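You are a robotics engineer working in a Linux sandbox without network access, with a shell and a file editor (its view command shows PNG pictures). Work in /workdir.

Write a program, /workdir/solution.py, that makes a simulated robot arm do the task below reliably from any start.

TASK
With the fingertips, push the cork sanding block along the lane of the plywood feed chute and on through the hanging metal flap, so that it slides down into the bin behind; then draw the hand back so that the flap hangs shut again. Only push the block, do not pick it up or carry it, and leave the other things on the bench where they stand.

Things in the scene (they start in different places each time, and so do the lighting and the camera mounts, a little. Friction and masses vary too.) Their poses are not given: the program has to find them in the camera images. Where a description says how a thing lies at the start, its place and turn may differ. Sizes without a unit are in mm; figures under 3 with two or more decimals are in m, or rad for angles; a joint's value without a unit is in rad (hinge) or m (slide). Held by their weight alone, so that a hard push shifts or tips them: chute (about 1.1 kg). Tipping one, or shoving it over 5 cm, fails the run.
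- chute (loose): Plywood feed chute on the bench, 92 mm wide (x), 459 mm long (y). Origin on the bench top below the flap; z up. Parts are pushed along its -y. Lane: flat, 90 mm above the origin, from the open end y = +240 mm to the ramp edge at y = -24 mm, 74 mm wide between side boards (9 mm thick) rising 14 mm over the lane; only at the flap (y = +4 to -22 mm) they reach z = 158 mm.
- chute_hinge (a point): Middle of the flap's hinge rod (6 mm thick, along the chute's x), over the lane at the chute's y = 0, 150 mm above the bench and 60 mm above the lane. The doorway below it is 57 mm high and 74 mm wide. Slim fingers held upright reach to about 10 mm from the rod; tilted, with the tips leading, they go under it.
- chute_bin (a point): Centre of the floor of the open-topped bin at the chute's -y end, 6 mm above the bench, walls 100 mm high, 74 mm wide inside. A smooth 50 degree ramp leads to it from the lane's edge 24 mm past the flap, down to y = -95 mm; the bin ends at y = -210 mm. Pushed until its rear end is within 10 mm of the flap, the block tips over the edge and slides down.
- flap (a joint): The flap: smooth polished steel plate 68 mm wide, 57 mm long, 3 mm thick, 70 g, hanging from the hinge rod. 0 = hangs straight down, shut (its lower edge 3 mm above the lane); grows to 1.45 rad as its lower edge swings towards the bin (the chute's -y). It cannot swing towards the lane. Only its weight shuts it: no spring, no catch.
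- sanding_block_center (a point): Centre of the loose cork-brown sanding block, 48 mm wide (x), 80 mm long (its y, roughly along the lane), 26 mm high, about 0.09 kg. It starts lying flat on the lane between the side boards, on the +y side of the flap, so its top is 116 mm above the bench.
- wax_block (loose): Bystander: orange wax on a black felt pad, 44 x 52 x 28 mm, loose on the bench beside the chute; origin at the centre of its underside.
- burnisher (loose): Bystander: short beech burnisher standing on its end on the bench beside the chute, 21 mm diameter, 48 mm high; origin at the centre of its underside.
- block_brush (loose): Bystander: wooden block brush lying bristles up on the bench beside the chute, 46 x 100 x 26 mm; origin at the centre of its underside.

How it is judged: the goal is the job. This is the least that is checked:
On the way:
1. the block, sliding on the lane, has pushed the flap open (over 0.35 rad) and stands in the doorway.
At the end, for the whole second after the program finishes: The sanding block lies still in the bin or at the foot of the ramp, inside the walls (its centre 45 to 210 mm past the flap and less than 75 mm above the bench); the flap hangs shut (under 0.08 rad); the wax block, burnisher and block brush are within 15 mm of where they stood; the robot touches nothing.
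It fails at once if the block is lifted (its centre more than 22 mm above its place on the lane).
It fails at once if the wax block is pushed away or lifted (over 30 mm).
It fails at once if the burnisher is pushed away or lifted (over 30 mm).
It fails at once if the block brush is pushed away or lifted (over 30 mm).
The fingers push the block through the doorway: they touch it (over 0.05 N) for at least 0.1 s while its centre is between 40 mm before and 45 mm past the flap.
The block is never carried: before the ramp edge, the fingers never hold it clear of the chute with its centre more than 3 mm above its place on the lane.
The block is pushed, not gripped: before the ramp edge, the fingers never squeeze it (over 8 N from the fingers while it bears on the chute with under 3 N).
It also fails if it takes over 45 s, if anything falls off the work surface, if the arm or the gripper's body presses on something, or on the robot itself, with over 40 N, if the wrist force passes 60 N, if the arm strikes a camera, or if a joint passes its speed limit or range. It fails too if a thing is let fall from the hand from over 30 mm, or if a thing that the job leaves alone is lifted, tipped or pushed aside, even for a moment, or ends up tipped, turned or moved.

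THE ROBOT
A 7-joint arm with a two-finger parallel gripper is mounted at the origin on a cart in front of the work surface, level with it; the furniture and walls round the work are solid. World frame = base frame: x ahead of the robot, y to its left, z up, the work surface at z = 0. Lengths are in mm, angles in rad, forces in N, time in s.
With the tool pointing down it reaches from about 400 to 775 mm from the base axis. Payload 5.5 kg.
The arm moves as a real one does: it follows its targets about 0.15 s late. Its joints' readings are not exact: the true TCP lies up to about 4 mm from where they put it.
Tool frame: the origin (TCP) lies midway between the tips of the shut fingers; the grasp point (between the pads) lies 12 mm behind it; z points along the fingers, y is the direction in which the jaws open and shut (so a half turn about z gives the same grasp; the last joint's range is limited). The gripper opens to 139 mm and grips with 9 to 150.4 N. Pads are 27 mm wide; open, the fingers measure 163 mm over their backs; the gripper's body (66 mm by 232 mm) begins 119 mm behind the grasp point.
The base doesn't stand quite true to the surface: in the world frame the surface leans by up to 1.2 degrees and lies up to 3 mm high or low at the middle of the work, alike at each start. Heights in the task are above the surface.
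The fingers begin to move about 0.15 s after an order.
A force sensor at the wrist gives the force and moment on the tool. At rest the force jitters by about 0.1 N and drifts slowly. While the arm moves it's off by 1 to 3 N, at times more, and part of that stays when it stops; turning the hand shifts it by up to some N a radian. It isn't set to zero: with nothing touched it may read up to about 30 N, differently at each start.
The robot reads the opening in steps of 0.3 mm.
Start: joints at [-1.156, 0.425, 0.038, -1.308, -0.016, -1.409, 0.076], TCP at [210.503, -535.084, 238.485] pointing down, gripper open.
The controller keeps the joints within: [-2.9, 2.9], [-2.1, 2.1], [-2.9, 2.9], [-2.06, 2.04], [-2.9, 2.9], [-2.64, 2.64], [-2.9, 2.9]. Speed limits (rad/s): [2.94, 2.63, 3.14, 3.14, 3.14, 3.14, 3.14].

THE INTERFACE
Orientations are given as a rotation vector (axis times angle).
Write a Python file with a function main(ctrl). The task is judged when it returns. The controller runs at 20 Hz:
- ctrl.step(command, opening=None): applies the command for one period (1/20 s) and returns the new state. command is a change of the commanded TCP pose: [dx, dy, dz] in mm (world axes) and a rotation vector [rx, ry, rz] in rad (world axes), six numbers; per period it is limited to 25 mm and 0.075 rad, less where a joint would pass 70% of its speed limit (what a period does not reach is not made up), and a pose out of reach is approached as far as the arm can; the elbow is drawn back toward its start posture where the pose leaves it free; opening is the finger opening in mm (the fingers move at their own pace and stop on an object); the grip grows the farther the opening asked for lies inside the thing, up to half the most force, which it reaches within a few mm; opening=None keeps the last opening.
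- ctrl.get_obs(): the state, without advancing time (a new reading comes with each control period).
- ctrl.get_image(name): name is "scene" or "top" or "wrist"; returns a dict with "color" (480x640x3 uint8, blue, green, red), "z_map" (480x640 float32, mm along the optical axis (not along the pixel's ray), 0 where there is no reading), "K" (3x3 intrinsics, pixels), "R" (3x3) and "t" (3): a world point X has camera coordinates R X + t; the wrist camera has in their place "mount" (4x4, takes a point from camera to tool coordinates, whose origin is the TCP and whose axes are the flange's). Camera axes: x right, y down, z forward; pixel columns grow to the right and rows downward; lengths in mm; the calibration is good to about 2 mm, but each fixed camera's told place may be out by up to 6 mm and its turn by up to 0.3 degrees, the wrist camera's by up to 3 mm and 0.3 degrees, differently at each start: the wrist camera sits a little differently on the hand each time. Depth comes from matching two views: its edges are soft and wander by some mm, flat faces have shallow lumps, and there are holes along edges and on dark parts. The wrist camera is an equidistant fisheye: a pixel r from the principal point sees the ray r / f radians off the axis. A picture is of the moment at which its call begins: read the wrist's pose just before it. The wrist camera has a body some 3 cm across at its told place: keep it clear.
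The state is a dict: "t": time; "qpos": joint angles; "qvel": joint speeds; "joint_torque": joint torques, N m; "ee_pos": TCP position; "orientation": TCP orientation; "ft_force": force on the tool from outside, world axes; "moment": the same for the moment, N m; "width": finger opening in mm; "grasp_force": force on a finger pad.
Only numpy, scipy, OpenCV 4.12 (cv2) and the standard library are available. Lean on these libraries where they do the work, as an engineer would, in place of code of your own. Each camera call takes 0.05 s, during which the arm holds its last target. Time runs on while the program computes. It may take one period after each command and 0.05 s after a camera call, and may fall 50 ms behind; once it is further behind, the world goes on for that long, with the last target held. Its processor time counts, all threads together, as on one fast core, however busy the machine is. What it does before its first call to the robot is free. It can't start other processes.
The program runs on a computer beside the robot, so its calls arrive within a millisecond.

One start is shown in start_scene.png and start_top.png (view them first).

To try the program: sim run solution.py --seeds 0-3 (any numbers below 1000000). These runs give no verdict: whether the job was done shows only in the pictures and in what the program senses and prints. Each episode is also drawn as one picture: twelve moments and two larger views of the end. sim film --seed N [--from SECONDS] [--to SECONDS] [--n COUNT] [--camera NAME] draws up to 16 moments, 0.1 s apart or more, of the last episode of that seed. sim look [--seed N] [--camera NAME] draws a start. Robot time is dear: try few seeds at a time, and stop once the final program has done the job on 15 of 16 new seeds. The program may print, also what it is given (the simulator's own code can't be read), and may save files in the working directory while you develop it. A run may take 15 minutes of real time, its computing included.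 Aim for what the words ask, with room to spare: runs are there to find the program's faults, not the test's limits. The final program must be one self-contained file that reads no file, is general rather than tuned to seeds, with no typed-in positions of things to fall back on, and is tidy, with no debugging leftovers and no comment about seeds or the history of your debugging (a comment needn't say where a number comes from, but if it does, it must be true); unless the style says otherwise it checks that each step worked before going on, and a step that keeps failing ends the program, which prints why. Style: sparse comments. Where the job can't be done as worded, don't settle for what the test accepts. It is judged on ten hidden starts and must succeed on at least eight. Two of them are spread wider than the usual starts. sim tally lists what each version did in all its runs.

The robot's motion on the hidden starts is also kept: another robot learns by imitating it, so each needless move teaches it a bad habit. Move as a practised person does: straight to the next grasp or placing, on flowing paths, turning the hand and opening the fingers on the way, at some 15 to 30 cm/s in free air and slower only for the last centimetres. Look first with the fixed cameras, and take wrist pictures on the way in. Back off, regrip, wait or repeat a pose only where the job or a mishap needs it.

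View /workdir/start_scene.png

View /workdir/start_top.png

```bash
cd /workdir; ls -la; sim --help; sim run --help; sim look --help; sim film --help; nproc; python3 -c "import numpy,scipy,cv2;print(numpy.__version__,scipy.__version__,cv2.__version__)"
```

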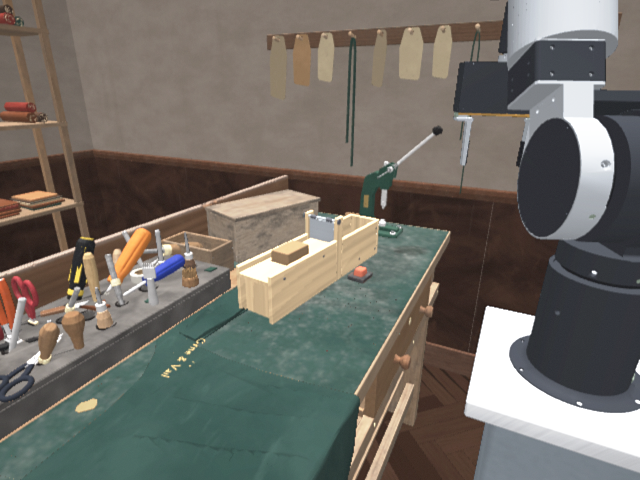

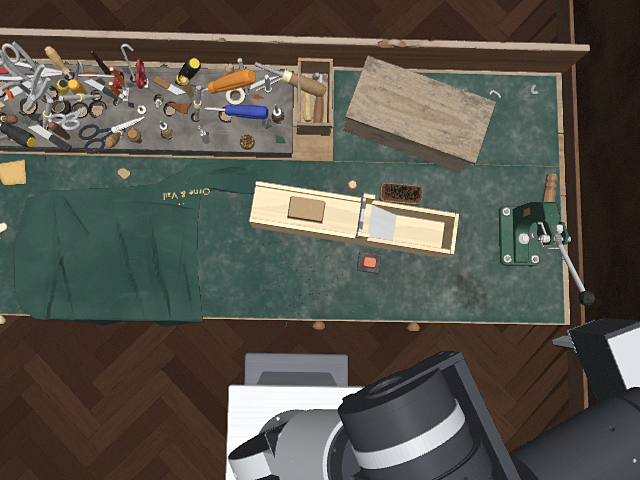

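```text
total 904
drwxr-xr-x  3 agent agent   4096 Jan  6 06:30 .
drwxr-xr-x 23 root  root    4096 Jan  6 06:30 ..
drwxr-xr-x  2 agent agent   4096 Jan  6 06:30 pics
-rw-r--r--  1 agent agent 402712 Jan  1  1970 start_scene.png
-rw-r--r--  1 agent agent 505635 Jan  1  1970 start_top.png
usage: sim [-h] {run,look,film,tally} ...

positional arguments:
  {run,look,film,tally}

options:
  -h, --help            show this help message and exit
usage: sim run [-h] [--seeds SEEDS] [--film] program

positional arguments:
  program

options:
  -h, --help     show this help message and exit
  --seeds SEEDS
  --film
usage: sim look [-h] [--seed SEED] [--camera CAMERA]

options:
  -h, --help       show this help message and exit
  --seed SEED
  --camera CAMERA
usage: sim film [-h] [--seed SEED] [--from START] [--to STOP] [--n N]
                [--camera CAMERA]

options:
  -h, --help       show this help message and exit
  --seed SEED
  --from START
  --to STOP
  --n N
  --camera CAMERA
4
2.3.5 1.16.1 4.12.0
```

```bash
cd /workdir; mkdir -p data; cat > grab.py <<'E'
import numpy as np, pickle, time, os
def main(ctrl):
    o=ctrl.get_obs()
    d={'obs':o}
    for n in ('top','scene','wrist'): d[n]=ctrl.get_image(n)
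    k=len(os.listdir('data'))
    pickle.dump(d,open(f'data/s{k}.pkl','wb'))
    if k==0:
        print(o)
        for n in ('top','scene','wrist'): print(n,{a:b for a,b in d[n].items() if a not in('color','z_map')})
E
sim run grab.py --seeds 0-7; ls data pics
```

```text
seed 0: ran (1.45 s)
  peaks (forces smoothed over 0.04 s; joint_speed as a share of its limit): {'wrist_N': 0.04, 'joint_speed': 0.0}
seed 1: ran (1.45 s)
  peaks (forces smoothed over 0.04 s; joint_speed as a share of its limit): {'wrist_N': 0.04, 'joint_speed': 0.0}
seed 2: ran (1.45 s)
  peaks (forces smoothed over 0.04 s; joint_speed as a share of its limit): {'wrist_N': 0.04, 'joint_speed': 0.0}
seed 3: ran (1.45 s)
  peaks (forces smoothed over 0.04 s; joint_speed as a share of its limit): {'wrist_N': 0.04, 'joint_speed': 0.0}
  printed:
    {'t': 0.0, 'qpos': array([-1.15639006,  0.42538866,  0.03766708, -1.30832878, -0.01551811,
           -1.40881285,  0.07640609]), 'qvel': array([ 1.35378955e-04,  9.18415615e-04, -3.56503044e-04, -7.60902791e-04,
           -7.43908603e-05, -9.43217415e-04, -3.41357081e-05]), 'joint_torque': array([-4.05739718e-01, -6.06106308e+01, -3.00591789e+00,  2.87991722e+01,
           -1.84391872e+00,  8.01950193e-02,  9.54506567e-03]), 'ee_pos': array([ 210.58862638, -534.97278847,  238.12207671]), 'orientation': array([-2.59600562e+00,  1.76835488e+00,  7.08355751e-04]), 'ft_force': array([3.02737664, 0.06347922, 0.43048385]), 'moment': array([-0.00457125, -0.04207518,  0.02043698]), 'grasp_force': 0.0, 'width': 138.79500000000002}
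    top {'K': array([[603.08292206,   0.        , 308.37571091],
           [  0.        , 603.08292206, 231.33151119],
           [  0.        ,   0.        ,   1.        ]]), 'R': array([[-0.01250437, -0.99970808, -0.02067367],
           [-0.99387221,  0.01469692, -0.10955375],
           [ 0.10982561,  0.01917708, -0.99376586]]), 't': array([   7.06859799,  507.24306736, 1384.93598553])}
    scene {'K': array([[404.07977892,   0.        , 311.58559126],
           [  0.        , 404.07977892, 242.84529182],
           [  0.        ,   0.        ,   1.        ]]), 'R': array([[-0.88542218, -0.46444516,  0.01783986],
           [-0.19058702,  0.32779389, -0.92532575],
           [ 0.42391527, -0.82270399, -0.3787532 ]]), 't': array([446.4715975 , 202.47670358, 668.19408618])}
    wrist {'K': array([[371.64829954,   0.        , 320.67486097],
           [  0.        , 371.64829954, 233.65246027],
           [  0.        ,   0.        ,   1.        ]]), 'mount': array([[-8.06726137e-04, -9.73956879e-01, -2.26731885e-01,
             8.05257524e+01],
           [ 9.99999529e-01, -9.08071030e-04,  3.42679060e-04,
            -1.29452010e+01],
           [-5.39643284e-04, -2.26731502e-01,  9.73957152e-01,
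            -2.40362671e+02],
           [ 0.00000000e+00,  0.00000000e+00,  0.00000000e+00,
             1.00000000e+00]])}
seed 4: ran (1.45 s)
  peaks (forces smoothed over 0.04 s; joint_speed as a share of its limit): {'wrist_N': 0.04, 'joint_speed': 0.0}
seed 5: ran (1.45 s)
  peaks (forces smoothed over 0.04 s; joint_speed as a share of its limit): {'wrist_N': 0.04, 'joint_speed': 0.0}
seed 6: ran (1.45 s)
  peaks (forces smoothed over 0.04 s; joint_speed as a share of its limit): {'wrist_N': 0.04, 'joint_speed': 0.0}
seed 7: ran (1.45 s)
  peaks (forces smoothed over 0.04 s; joint_speed as a share of its limit): {'wrist_N': 0.04, 'joint_speed': 0.0}
8 run
data:
s0.pkl
s1.pkl
s2.pkl
s3.pkl
s4.pkl
s5.pkl
s6.pkl
s7.pkl

pics:
```

```bash
cd /workdir; cat > v.py <<'E'
import pickle,cv2,numpy as np
D=[pickle.load(open(f'data/s{k}.pkl','rb')) for k in range(8)]
T=[cv2.resize(d['top']['color'][100:340,180:540],None,fx=1.5,fy=1.5) for d in D]
cv2.imwrite('pics/a.png',np.vstack([np.hstack(T[i:i+2]) for i in range(0,8,2)]))
d=D[0]
def pts(im):
    K=im['K'];z=im['z_map'];v,u=np.mgrid[:480,:640]
    P=np.stack([(u-K[0,2])/K[0,0]*z,(v-K[1,2])/K[1,1]*z,z],-1)
    return (P-im['t'])@im['R']
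o=[]
for n in('top','scene'):
    P=pts(d[n]);h=cv2.applyColorMap(np.clip((P[...,2]+10)*1.4,0,255).astype('u1'),cv2.COLORMAP_TURBO);h[d[n]['z_map']==0]=0
    s=np.s_[150:300,220:490] if n=='top' else np.s_[190:340,180:450]
    o.append(np.hstack([cv2.resize(x[s],None,fx=3,fy=3,interpolation=0) for x in(d[n]['color'],h)]))
cv2.imwrite('pics/b.png',np.vstack(o))
cv2.imwrite('pics/c.png',d['wrist']['color'])
E
python3 v.py
```

View /workdir/pics/a.png

View /workdir/pics/b.png

View /workdir/pics/c.png

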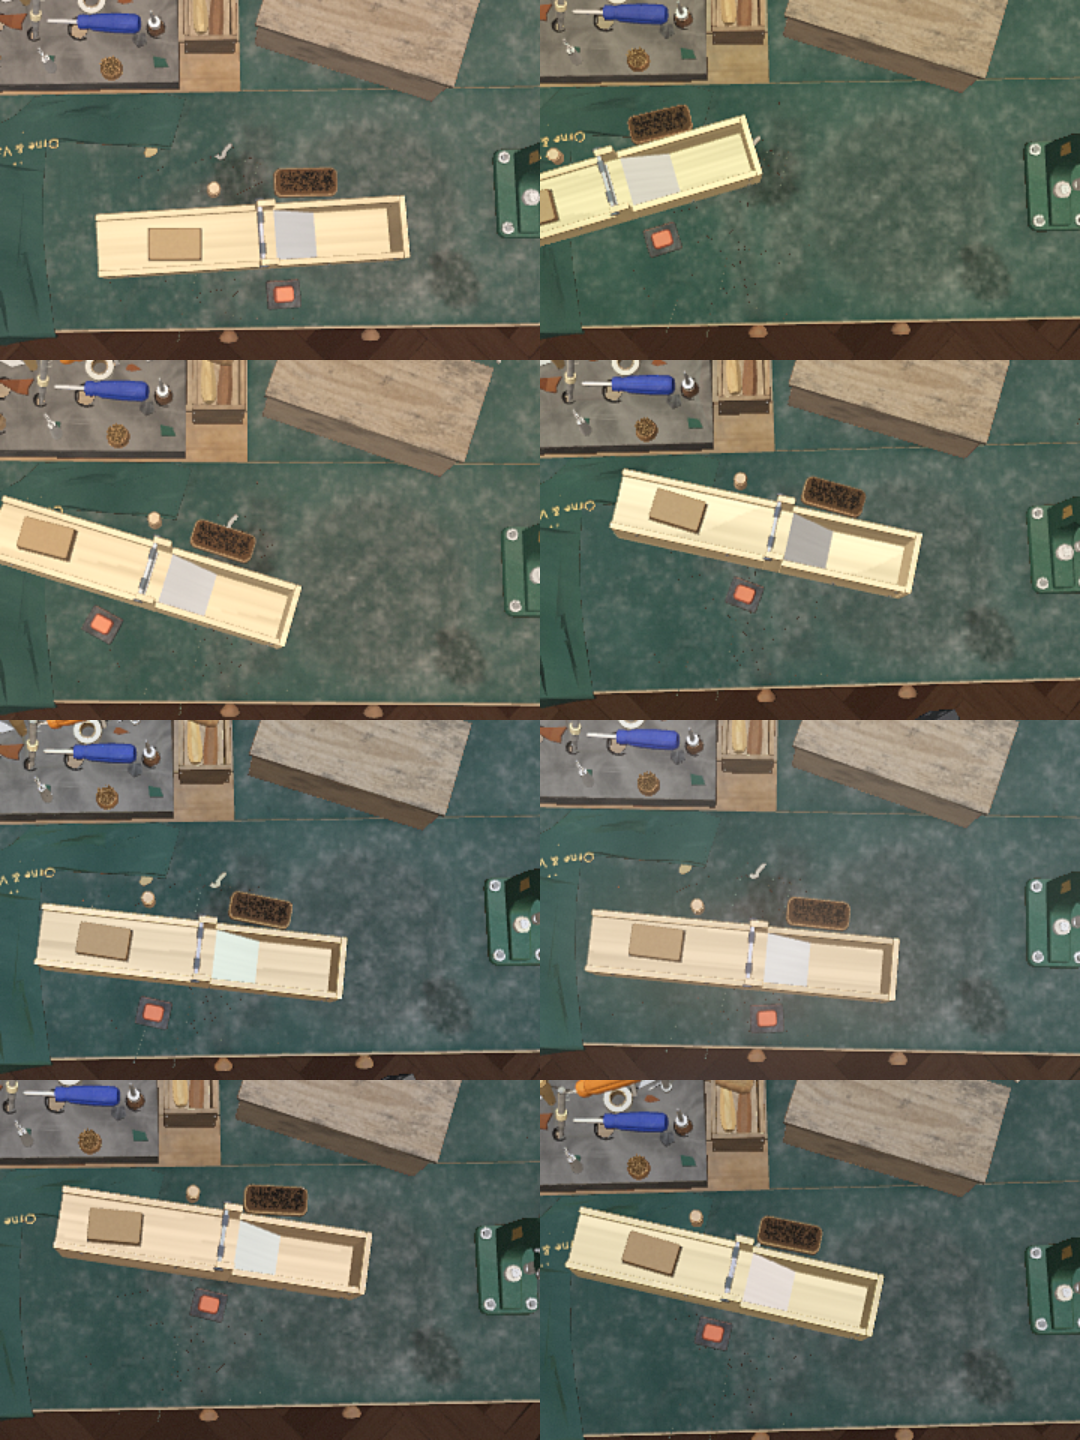

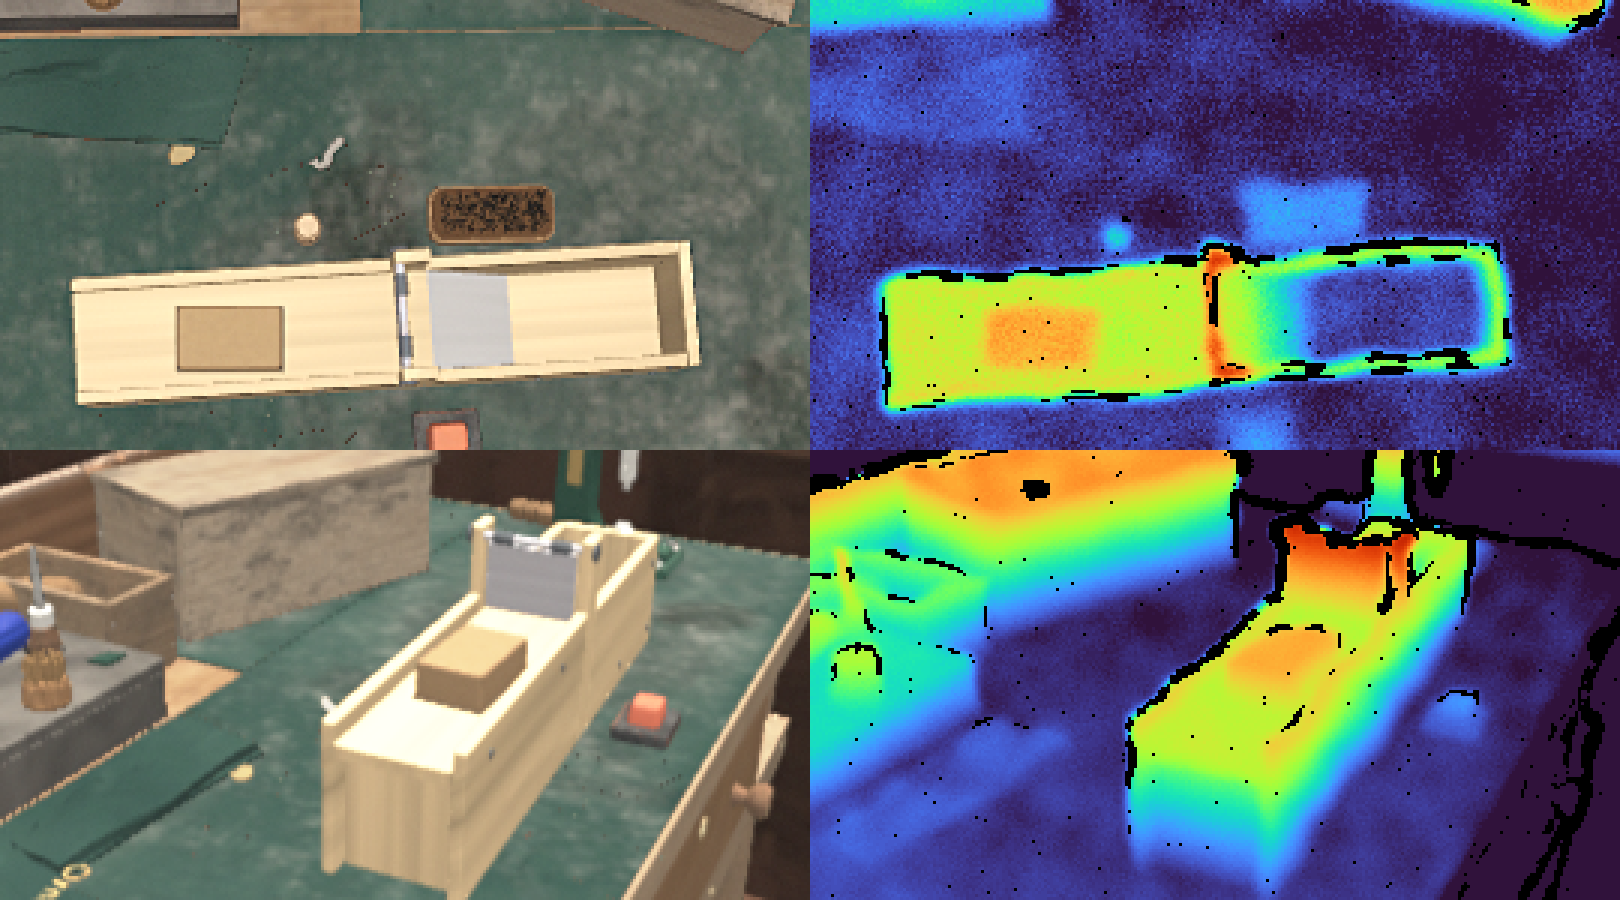

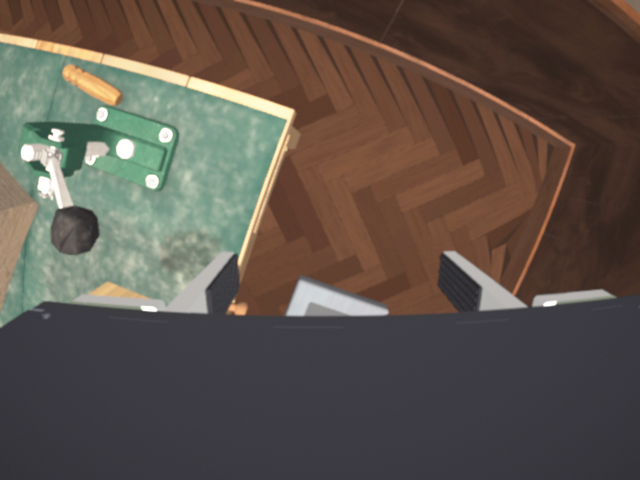

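```bash
cd /workdir; cat > v.py <<'E'
import pickle,cv2,numpy as np
D=[pickle.load(open(f'data/s{k}.pkl','rb')) for k in range(8)]
def pts(im):
    K=im['K'];z=im['z_map'];v,u=np.mgrid[:480,:640]
    P=np.stack([(u-K[0,2])/K[0,0]*z,(v-K[1,2])/K[1,1]*z,z],-1)
    return (P-im['t'])@im['R']
for d in D:
    print([(-d[n]['R'].T@d[n]['t']).round() for n in('top','scene')],d['obs']['ee_pos'].round(),d['wrist']['mount'][:3,3].round(1))
    P=pts(d['top'])[d['top']['z_map']>0]
    m=(P[:,0]>330)&(P[:,0]<700)&(P[:,1]<-300)&(P[:,2]>150)&(P[:,2]<400)&(P[:,1]>-560)
    Q=P[m];print('  ',Q.min(0).round(),Q.max(0).round(),Q[Q[:,2].argmax()].round())
d=D[0];H=np.full((600,800),-50.,'f4')
for n in('top','scene'):
    P=pts(d[n])[d[n]['z_map']>0]
    r=((1000-P[:,0])/2).astype(int);c=((800-P[:,1])/2).astype(int);m=(r>=0)&(r<600)&(c>=0)&(c<800)
    np.maximum.at(H,(r[m],c[m]),P[m,2])
h=cv2.applyColorMap(np.clip((cv2.dilate(H,np.ones((2,2)))+50)*.5,0,255).astype('u1'),cv2.COLORMAP_TURBO)
for x in range(0,1000,200): cv2.putText(h,str(x),(0,(1000-x)//2),0,.4,(255,255,255));h[(1000-x)//2,::4]=255
for y in range(-600,800,200): cv2.putText(h,str(y),((800-y)//2,590),0,.4,(255,255,255));h[::4,(800-y)//2]=255
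cv2.imwrite('pics/a.png',cv2.resize(h,None,fx=1.5,fy=1.5))
E
python3 v.py; sim look --seed 1 --camera scene; sim look --seed 1 --camera foo
```

View /workdir/pics/a.png

```text
[array([ 352.,  -27., 1432.]), array([151., 691., 432.])] [ 211. -535.  238.] [  80.5  -12.9 -240.4]
   [ 355. -560.  150.] [ 566. -496.  328.] [ 360. -523.  328.]
[array([ 350.,  -19., 1408.]), array([162., 698., 422.])] [ 211. -535.  238.] [  80.5  -12.9 -240.4]
   [ 348. -554.  150.] [ 551. -488.  323.] [ 354. -515.  323.]
[array([ 351.,   -8., 1413.]), array([146., 680., 419.])] [ 211. -535.  238.] [  80.5  -12.9 -240.4]
   [ 353. -559.  150.] [ 566. -492.  335.] [ 362. -522.  335.]
[array([ 337.,  -27., 1437.]), array([141., 679., 428.])] [ 211. -535.  238.] [  80.5  -12.9 -240.4]
   [ 330. -555.  150.] [ 563. -494.  398.] [ 331. -510.  398.]
[array([ 326.,  -20., 1436.]), array([151., 708., 422.])] [ 211. -535.  238.] [  80.5  -12.9 -240.4]
   [ 351. -555.  150.] [ 555. -492.  324.] [ 359. -522.  324.]
[array([ 334.,  -38., 1433.]), array([163., 708., 446.])] [ 211. -535.  238.] [  80.5  -12.9 -240.4]
   [ 349. -556.  150.] [ 566. -493.  330.] [ 357. -518.  330.]
[array([ 351.,   -8., 1404.]), array([132., 686., 418.])] [ 211. -535.  238.] [  80.5  -12.9 -240.4]
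   [ 354. -560.  150.] [ 562. -496.  321.] [ 360. -525.  321.]
[array([ 352.,  -19., 1405.]), array([157., 702., 444.])] [ 211. -535.  238.] [  80.5  -12.9 -240.4]
   [ 343. -560.  150.] [ 551. -490.  321.] [ 356. -516.  321.]
picture: /workdir/pics/look_1.png
refused: cameras: scene, top, wrist
```

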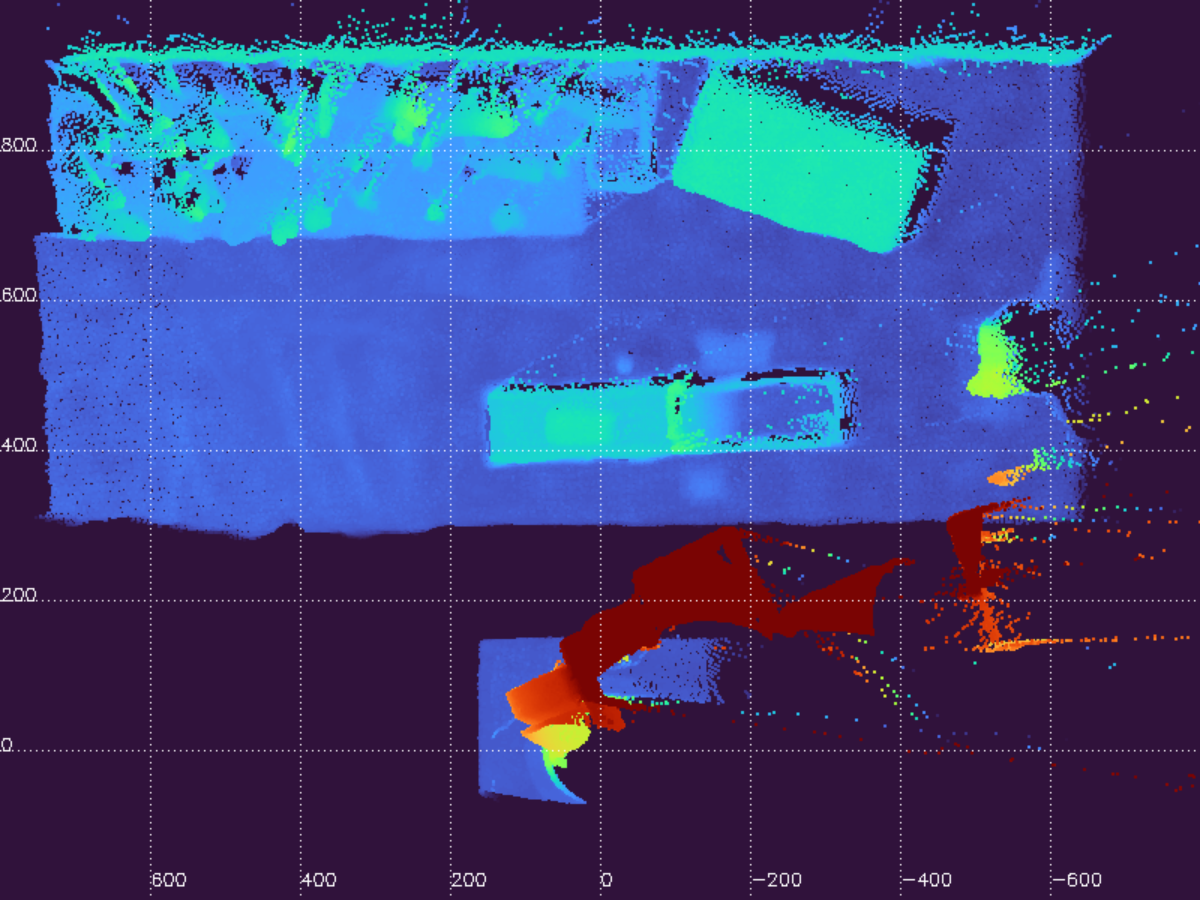

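```bash
cd /workdir; cat > coarse.py <<'E'
import cv2, numpy as np
from scipy.spatial.transform import Rotation as Rot, Slerp
def cloud(im):
    K=im['K'];z=im['z_map'];v,u=np.mgrid[:480,:640]
    P=np.stack([(u-K[0,2])/K[0,0]*z,(v-K[1,2])/K[1,1]*z,z],-1)
    return (P-im['t'])@im['R']
def find(im):
    P=cloud(im)[im['z_map']>0]
    P=P[(P[:,0]>280)&(P[:,0]<850)&(abs(P[:,1])<600)&(P[:,2]>-30)&(P[:,2]<190)]
    B=P[abs(P[:,2])<20][::10]
    for tol in (8,4,3,3):
        c=np.linalg.lstsq(np.c_[B[:,:2],np.ones(len(B))],B[:,2],rcond=None)[0]
        B=B[abs(B[:,2]-B[:,:2]@c[:2]-c[2])<tol]
    h=P[:,2]-P[:,:2]@c[:2]-c[2]
    g=np.zeros((200,400),'u1');ij=((P[:,:2]-[280,-600])/3).astype(int);m=(h>60)&(h<125)
    g[ij[m,0],ij[m,1]]=1
    g=cv2.morphologyEx(g,cv2.MORPH_CLOSE,np.ones((3,3)))
    n,L=cv2.connectedComponents(g);best=None
    for k in range(1,n):
        Q=P[m&(L[ij[:,0],ij[:,1]]==k)]
        if len(Q)<500: continue
        ce,(a,b),an=cv2.minAreaRect(Q[:,:2].astype('f4'))
        if a<b: a,b,an=b,a,an+90
        e=abs(a-459)+abs(b-92)
        if best is None or e<best[0]: best=(e,np.array(ce),np.radians(an),Q,a,b)
    e,ce,an,Q,a,b=best
    y=np.array([np.cos(an),np.sin(an)])
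    if (Q[:,:2].mean(0)-ce)@y<0:y=-y
    o=ce-10.5*y
    z=np.r_[-c[:2],1];z/=np.linalg.norm(z);Y=np.r_[y,y@c[:2]];Y/=np.linalg.norm(Y)
    R=np.c_[np.cross(Y,z),Y,z];o=np.r_[o,o@c[:2]+c[2]]
    q=(P-o)@R;q=q[(abs(q[:,0])<30)&(q[:,1]>20)&(q[:,1]<235)&(q[:,2]>108)]
    return o,R,np.median(q,0),c,a,b
if __name__=='__main__':
    import pickle
    for k in range(8):
        o,R,b,c,*s=find(pickle.load(open(f'data/s{k}.pkl','rb'))['top'])
        print(o.round(1),np.degrees(np.arctan2(R[1,0],R[0,0])).round(1),b.round(),np.degrees(c[:2]).round(2),np.round(s))
E
python3 coarse.py
sed '/^if __name__/,$d' coarse.py > ex.py; cat >> ex.py <<'E'
import pickle,os
def main(ctrl):
    s=ctrl.get_obs();log=[];ims=[]
    top=ctrl.get_image('top');o,R,b,*_=find(top)
    p=s['ee_pos'].copy();r=Rot.from_rotvec(s['orientation'])
    def tool(th):
        z=np.array([0,-np.sin(th),-np.cos(th)]);x=np.array([0,-np.cos(th),np.sin(th)])
        return Rot.from_matrix(R@np.c_[x,np.cross(z,x),z])
    def go(C,r1,T,op,shots=()):
        nonlocal p,r
        C=np.array([p]+C);sl=Slerp([0,1],Rot.concatenate([r,r1]));n=int(T*20)
        for i in range(1,n+1):
            t=i/n;u=t*t*(3-2*t);Q=C
            while len(Q)>1:Q=Q[:-1]*(1-u)+Q[1:]*u
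            rr=sl(u);s=ctrl.step(np.r_[Q[0]-p,(rr*r.inv()).as_rotvec()],op);p,r=Q[0],rr;log.append((s,p,r.as_rotvec()))
            if i in shots: ims.append((ctrl.get_obs(),ctrl.get_image('wrist')))
    e=o+R@[b[0],b[1]+70,170]
    go([np.array([300,-300,280]),e+[30,-150,130],e],tool(np.radians(30)),4,0,(50,60,70,80))
    go([p],r,.6,0);ims.append((ctrl.get_obs(),ctrl.get_image('wrist')))
    go([o+R@[b[0],b[1]+70,125]],r,1,0);go([p],r,.5,0);ims.append((ctrl.get_obs(),ctrl.get_image('wrist')))
    sc=[(ctrl.get_obs(),ctrl.get_image('scene'))]
    go([p+[0,0,150],np.array([330,470,300])],Rot.from_euler('z',-63+180,degrees=True)*Rot.from_euler('x',np.pi)*Rot.from_euler('z',np.pi),3,0);go([p],r,.5,0)
    sc.append((ctrl.get_obs(),ctrl.get_image('scene')))
    go([p],Rot.from_euler('z',90,degrees=True)*r,2,0);go([p],r,.5,0)
    sc.append((ctrl.get_obs(),ctrl.get_image('scene')))
    pickle.dump(dict(top=top,log=log,ims=ims,sc=sc),open('data/e0.pkl','wb'))
E
sim run ex.py --seeds 0
```

```text
[ 442.4 -100.7   -1.8] 3.0 [ -6. 129. 114.] [-0.48  0.94] [469. 101.]
[514.2 179.2   0.6] 15.7 [-12. 123. 114.] [-0.34  1.35] [466. 118.]
[499.3  77.7   6.5] -16.7 [  0. 160. 112.] [-0.35  1.16] [468. 102.]
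[542.4 -63.3  -2.1] -14.2 [-12. 144. 113.] [-0.17  1.28] [471. 106.]
[458.6 -10.6  -5.7] -7.4 [  0. 144. 113.] [-0.1   1.21] [470. 100.]
[437.9 -36.9   1.2] -4.3 [  5. 146. 115.] [-0.41  0.96] [465. 101.]
[550.3 -67.7  -8.1] -9.5 [-11. 157. 114.] [0.02 1.11] [472. 108.]
[532.6  -5.4  -8.5] -15.3 [ -1. 122. 114.] [-0.11  1.1 ] [468. 104.]
seed 0: ran (14.04 s, 0.14 s of it while the program computed)
  peaks (forces smoothed over 0.04 s; joint_speed as a share of its limit): {'wrist_N': 3.49, 'joint_speed': 0.47}
seed 0 drawn, picture: /workdir/pics/film_9_0.png
1 run
```

View /workdir/pics/film_9_0.png

```bash
cd /workdir; cat > v.py <<'E'
import pickle,cv2,numpy as np
d=pickle.load(open('data/e0.pkl','rb'))
I=[i['color'] for _,i in d['ims']]
cv2.imwrite('pics/a.png',np.vstack([np.hstack(I[i:i+2]) for i in (0,2,4)]))
cv2.imwrite('pics/b.png',np.vstack([np.hstack([d['sc'][i][1]['color'] for i in(1,2)]),np.hstack([d['sc'][0][1]['color'],cv2.applyColorMap(np.clip((d['ims'][-1][1]['z_map']-200),0,255).astype('u1'),cv2.COLORMAP_TURBO)])]))
for s,p,r in d['log'][::6]: print(round(s['t'],2),s['qpos'].round(2),(s['ee_pos']-p).round(1),s['ft_force'].round(1),round(s['width']))
E
python3 v.py
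```

View /workdir/pics/a.png

View /workdir/pics/b.png

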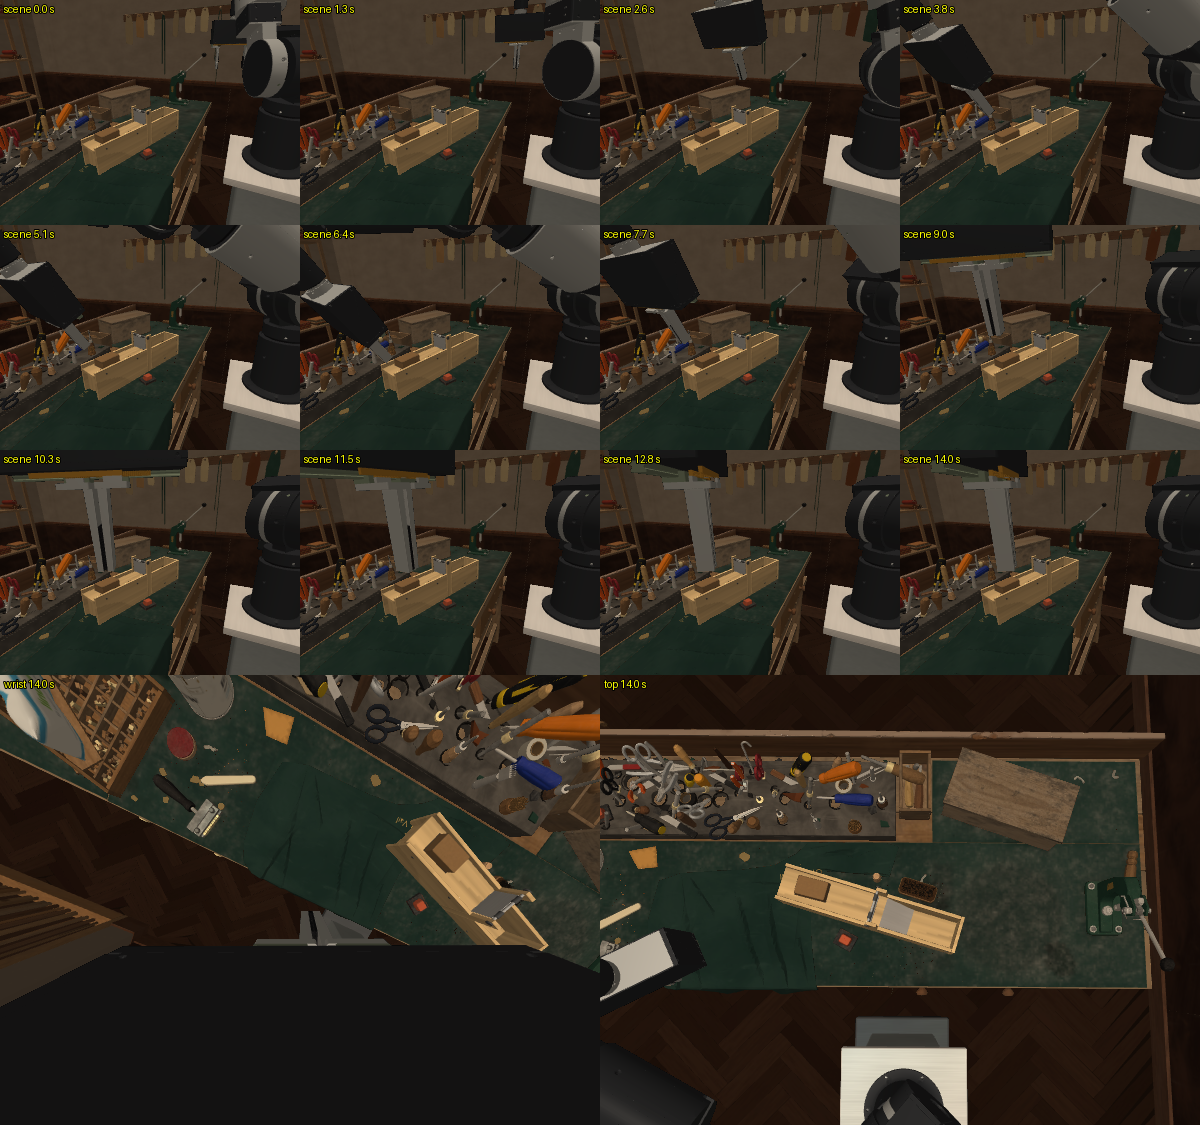

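```text
0.16 [-1.16  0.43  0.04 -1.31 -0.02 -1.41  0.08] [-0.1 -0.3 -0.1] [  3.3   6.4 -10.8] 139
0.46 [-1.15  0.41  0.03 -1.33 -0.02 -1.4   0.09] [-4.4 -9.9 -2.5] [  2.9   5.5 -11. ] 93
0.76 [-1.09  0.35  0.01 -1.4  -0.02 -1.37  0.16] [ -8.4 -20.1  -2.6] [  2.1   5.3 -10.2] 7
1.06 [-0.97  0.26 -0.   -1.52 -0.03 -1.32  0.29] [-14.2 -30.7  -3.3] [  2.9   6.3 -10.8] 1
1.36 [-0.8   0.14  0.   -1.65 -0.07 -1.28  0.54] [-20.9 -40.9  -3. ] [  2.9   7.3 -11.6] 1
1.66 [-0.59  0.04  0.07 -1.76 -0.14 -1.28  0.9 ] [-24.2 -48.9  -1.4] [  3.7   6.  -10.3] 1
1.96 [-0.37  0.01  0.2  -1.79 -0.21 -1.32  1.33] [-26.4 -52.9   1.5] [  4.3   5.3 -11.2] 1
2.26 [-0.16  0.09  0.33 -1.73 -0.28 -1.41  1.75] [-26.  -53.    5.1] [  4.1   6.8 -10.1] 1
2.56 [ 0.04  0.25  0.42 -1.56 -0.35 -1.53  2.09] [-21.7 -48.3   8.3] [  3.8   6.5 -10.3] 1
2.91 [ 0.21  0.46  0.45 -1.33 -0.43 -1.68  2.33] [-14.6 -39.7  12.3] [  4.3   4.9 -10. ] 1
3.26 [ 0.38  0.68  0.46 -1.04 -0.51 -1.83  2.49] [ -5.5 -19.1   8. ] [  5.5   9.  -10.9] 1
3.56 [ 0.47  0.82  0.46 -0.83 -0.56 -1.94  2.55] [ -1.9 -19.   13.7] [  4.4   5.5 -11.2] 1
3.91 [ 0.55  0.96  0.46 -0.63 -0.61 -2.04  2.59] [-0.1 -8.   7.3] [  3.9   6.1 -11.9] 1
4.21 [ 0.6   1.03  0.46 -0.51 -0.64 -2.09  2.59] [ 0.2 -1.5  4.1] [  4.1   6.5 -11.4] 1
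4.56 [ 0.61  1.05  0.45 -0.47 -0.64 -2.1   2.59] [ 0.5 -0.4  1.8] [  4.    6.1 -11. ] 1
4.86 [ 0.62  1.06  0.43 -0.46 -0.62 -2.1   2.58] [ 0.1 -0.3  0.7] [  3.7   5.9 -11.3] 1
5.21 [ 0.62  1.06  0.41 -0.46 -0.61 -2.1   2.58] [-0.3 -0.3  6. ] [  3.7   5.6 -10.5] 1
5.51 [ 0.62  1.06  0.38 -0.5  -0.57 -2.06  2.59] [-0.3 -0.6  8.9] [  3.6   5.6 -11.1] 1
5.81 [ 0.62  1.06  0.35 -0.55 -0.54 -2.01  2.61] [ 0.1 -0.3  7.9] [  3.9   6.3 -11.4] 1
6.11 [ 0.63  1.06  0.32 -0.57 -0.52 -1.98  2.61] [-0.  -0.1  1.4] [  3.8   6.3 -11.2] 1
6.41 [ 0.63  1.07  0.31 -0.56 -0.51 -1.98  2.61] [-0.2 -0.2  0.3] [  4.    6.1 -11.2] 1
6.81 [ 0.64  1.07  0.3  -0.56 -0.5  -1.98  2.6 ] [-0.  -0.1 -5.6] [  4.    6.  -11.8] 1
7.11 [ 0.64  1.03  0.28 -0.6  -0.47 -1.95  2.57] [  0.9  -0.3 -10.5] [  3.6   6.6 -10.9] 1
7.41 [ 0.63  0.95  0.26 -0.68 -0.43 -1.91  2.5 ] [  4.1  -2.9 -13.3] [  3.6   6.4 -11.1] 1
7.71 [ 0.63  0.85  0.24 -0.77 -0.39 -1.86  2.43] [  9.8  -7.7 -13.8] [  3.8   6.5 -11.2] 1
8.01 [ 0.65  0.74  0.23 -0.86 -0.33 -1.81  2.35] [ 15.7 -12.1 -12. ] [  3.5   5.7 -11.1] 1
8.31 [ 0.67  0.63  0.23 -0.96 -0.27 -1.75  2.28] [ 20.8 -15.9  -8.7] [  3.5   5.8 -10.8] 1
8.61 [ 0.71  0.53  0.22 -1.05 -0.21 -1.7   2.23] [ 23.7 -17.9  -5.1] [  3.5   5.2 -11.5] 1
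8.91 [ 0.77  0.46  0.22 -1.13 -0.15 -1.64  2.2 ] [ 22.1 -16.5  -3.1] [  3.1   5.8 -10.5] 1
9.21 [ 0.83  0.4   0.22 -1.18 -0.11 -1.6   2.19] [ 16.3 -12.   -1.2] [  2.3   5.7 -11.3] 1
9.51 [ 0.87  0.38  0.22 -1.21 -0.09 -1.57  2.19] [ 5.6 -4.2 -0.1] [  2.6   6.8 -10.9] 1
9.81 [ 0.89  0.38  0.21 -1.21 -0.08 -1.56  2.18] [ 0.1 -0.8  0.2] [  3.2   6.  -10.7] 1
10.16 [ 0.9   0.38  0.19 -1.21 -0.07 -1.56  2.18] [ 0.  -0.3  0.4] [  3.3   6.4 -10.6] 1
10.46 [ 0.9   0.38  0.19 -1.21 -0.07 -1.56  2.13] [-0.1 -0.   0.3] [  3.5   6.3 -11. ] 1
10.76 [ 0.89  0.38  0.2  -1.21 -0.07 -1.56  1.93] [-0.8  0.7 -0.6] [  2.4   6.  -10.2] 1
11.06 [ 0.87  0.37  0.24 -1.22 -0.08 -1.56  1.63] [-0.7  0.7 -0.5] [  3.1   6.4 -10.5] 1
11.36 [ 0.85  0.37  0.27 -1.23 -0.09 -1.56  1.3 ] [-0.6  0.7 -0.5] [  2.2   5.9 -10.7] 1
11.66 [ 0.83  0.36  0.3  -1.24 -0.1  -1.56  0.98] [-0.6  0.7 -0.4] [  2.5   5.5 -10.1] 1
11.96 [ 0.82  0.36  0.31 -1.24 -0.11 -1.56  0.74] [-0.6  0.6 -0.4] [  2.9   5.6 -11. ] 1
12.26 [ 0.83  0.36  0.3  -1.24 -0.1  -1.56  0.64] [ 0.1 -0.4  0.1] [  2.2   6.  -10.8] 1
12.56 [ 0.84  0.36  0.27 -1.23 -0.1  -1.56  0.63] [-0.1  0.   0.5] [  2.2   5.9 -10.7] 1
```

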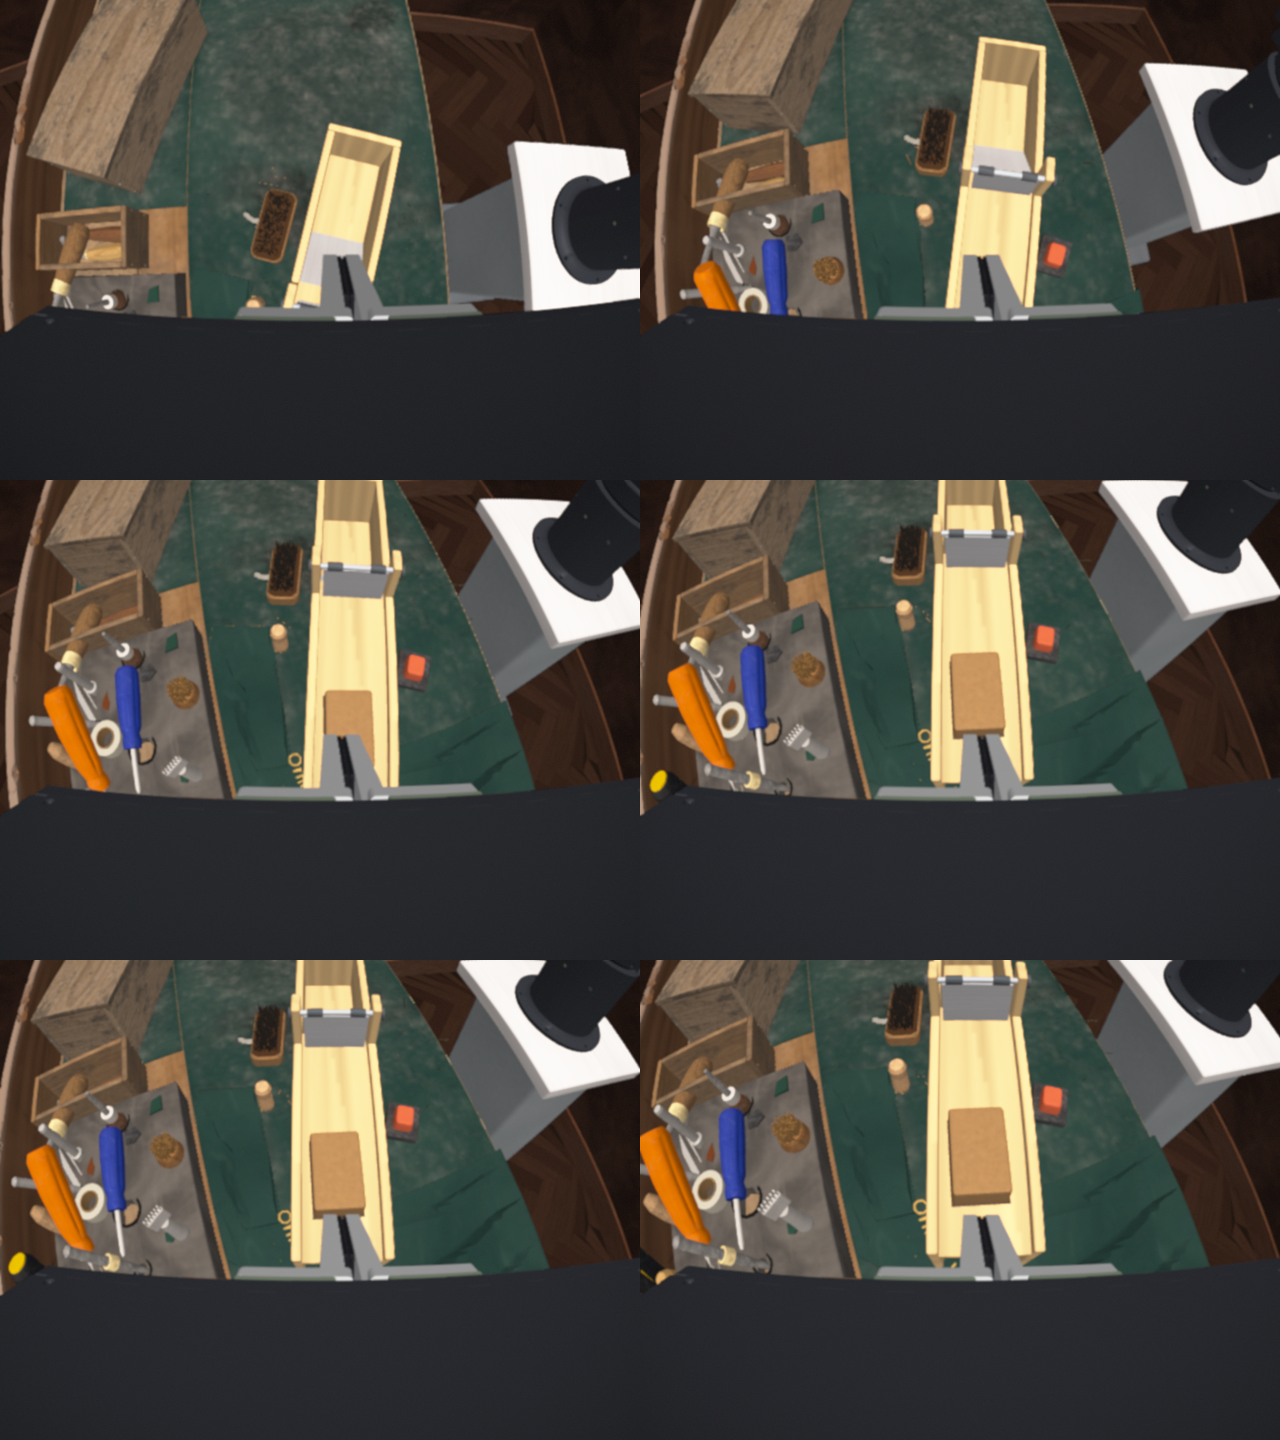

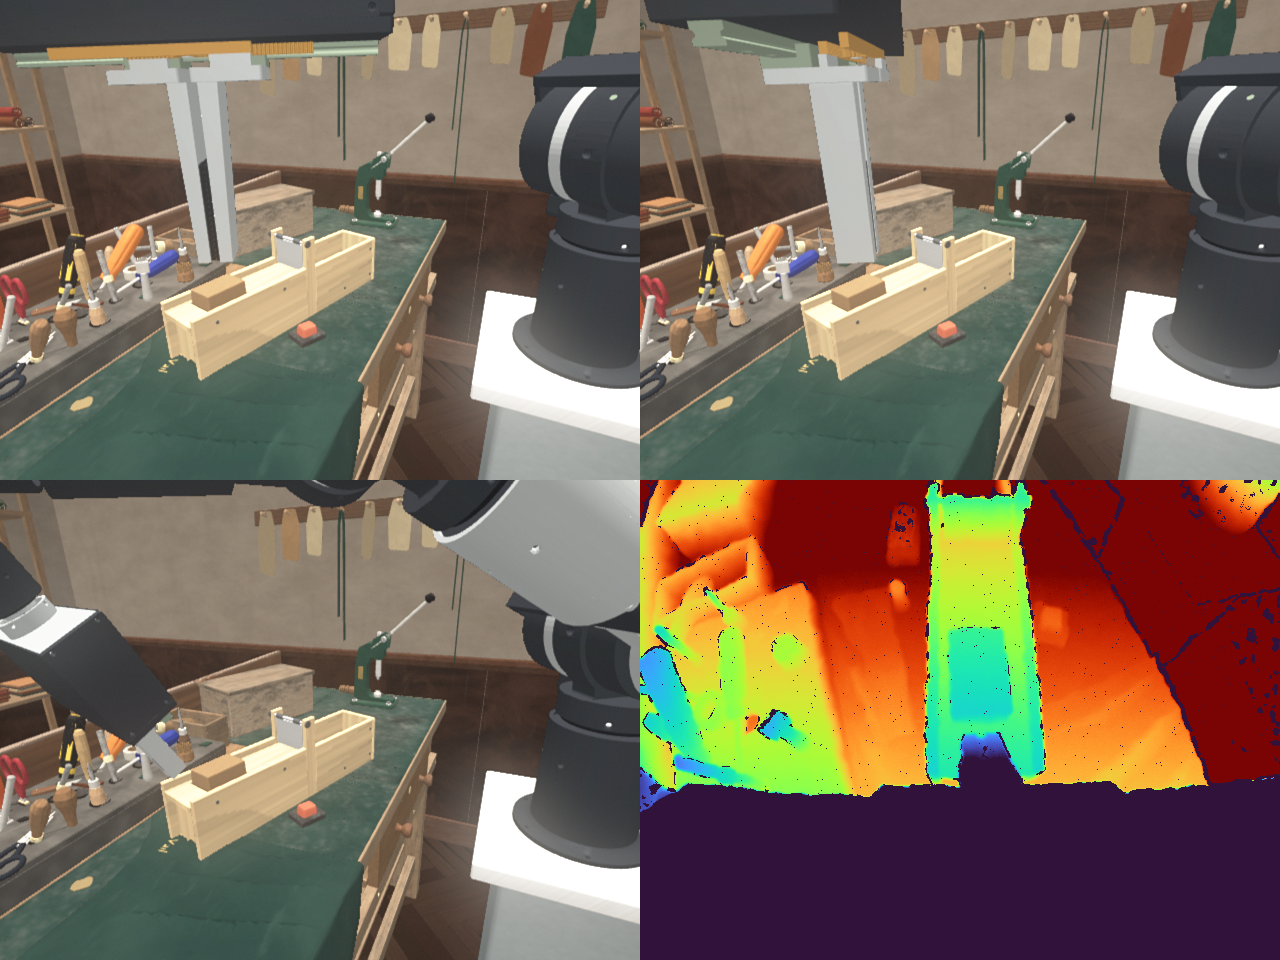

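```bash
cd /workdir; cat > kin.py <<'E'
import pickle,numpy as np
from scipy.spatial.transform import Rotation as Rot
from scipy.optimize import least_squares
def fk(q,L,sg=(1,1,1,-1,1,-1,1),off=np.pi):
    R=np.eye(3);p=np.zeros(3)
    for i,a in enumerate(q):
        a=a*sg[i];c,s=np.cos(a),np.sin(a)
        if i%2==0: R=R@np.array([[c,-s,0],[s,c,0],[0,0,1]])
        else: p=p+R[:,2]*L[i//2];R=R@np.array([[c,0,s],[0,1,0],[-s,0,c]])
    c,s=np.cos(off),np.sin(off)
    return p+R[:,2]*L[3],R@np.array([[c,-s,0],[s,c,0],[0,0,1]])
if __name__=='__main__':
    import itertools
    S=[s for s,_,_ in pickle.load(open('data/e0.pkl','rb'))['log'][::5]]
    out=[]
    for a,b,c in itertools.product((1,-1),repeat=3):
        sg=(1,1,a,-1,b,-1,c)
        def f(x):
            r=[]
            for s in S:
                p,R=fk(s['qpos'],x[:4],sg,x[4]);r+=[p-s['ee_pos'],200*(Rot.from_matrix(R)*Rot.from_rotvec(s['orientation']).inv()).as_rotvec()]
            return np.concatenate(r)
        z=least_squares(f,[340,400,400,400,3.]);print(sg,z.x.round(2),np.sqrt(np.mean(z.fun**2)))
E
python3 kin.py
```

```text
(1, 1, 1, -1, 1, -1, 1) [359.4  537.02 384.13 547.73   3.14] 11.737335853675898
(1, 1, 1, -1, 1, -1, -1) [359.4  537.02 384.13 547.73   1.98] 111.67775712467667
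(1, 1, 1, -1, -1, -1, 1) [ -14.68   57.82  481.82 -282.69    3.32] 64.67622531684492
(1, 1, 1, -1, -1, -1, -1) [ -14.68   57.82  481.82 -282.69    2.42] 128.10197287858193
(1, 1, -1, -1, 1, -1, 1) [ -3.04 275.76 415.92 -58.28   2.68] 53.3655668191821
(1, 1, -1, -1, 1, -1, -1) [ -3.04 275.76 415.92 -58.28   1.39] 126.58426965030411
(1, 1, -1, -1, -1, -1, 1) [115.78 393.97 396.42 172.76   2.82] 56.44024721905229
(1, 1, -1, -1, -1, -1, -1) [115.78 393.97 396.42 172.76   1.79] 128.78381869364733
```

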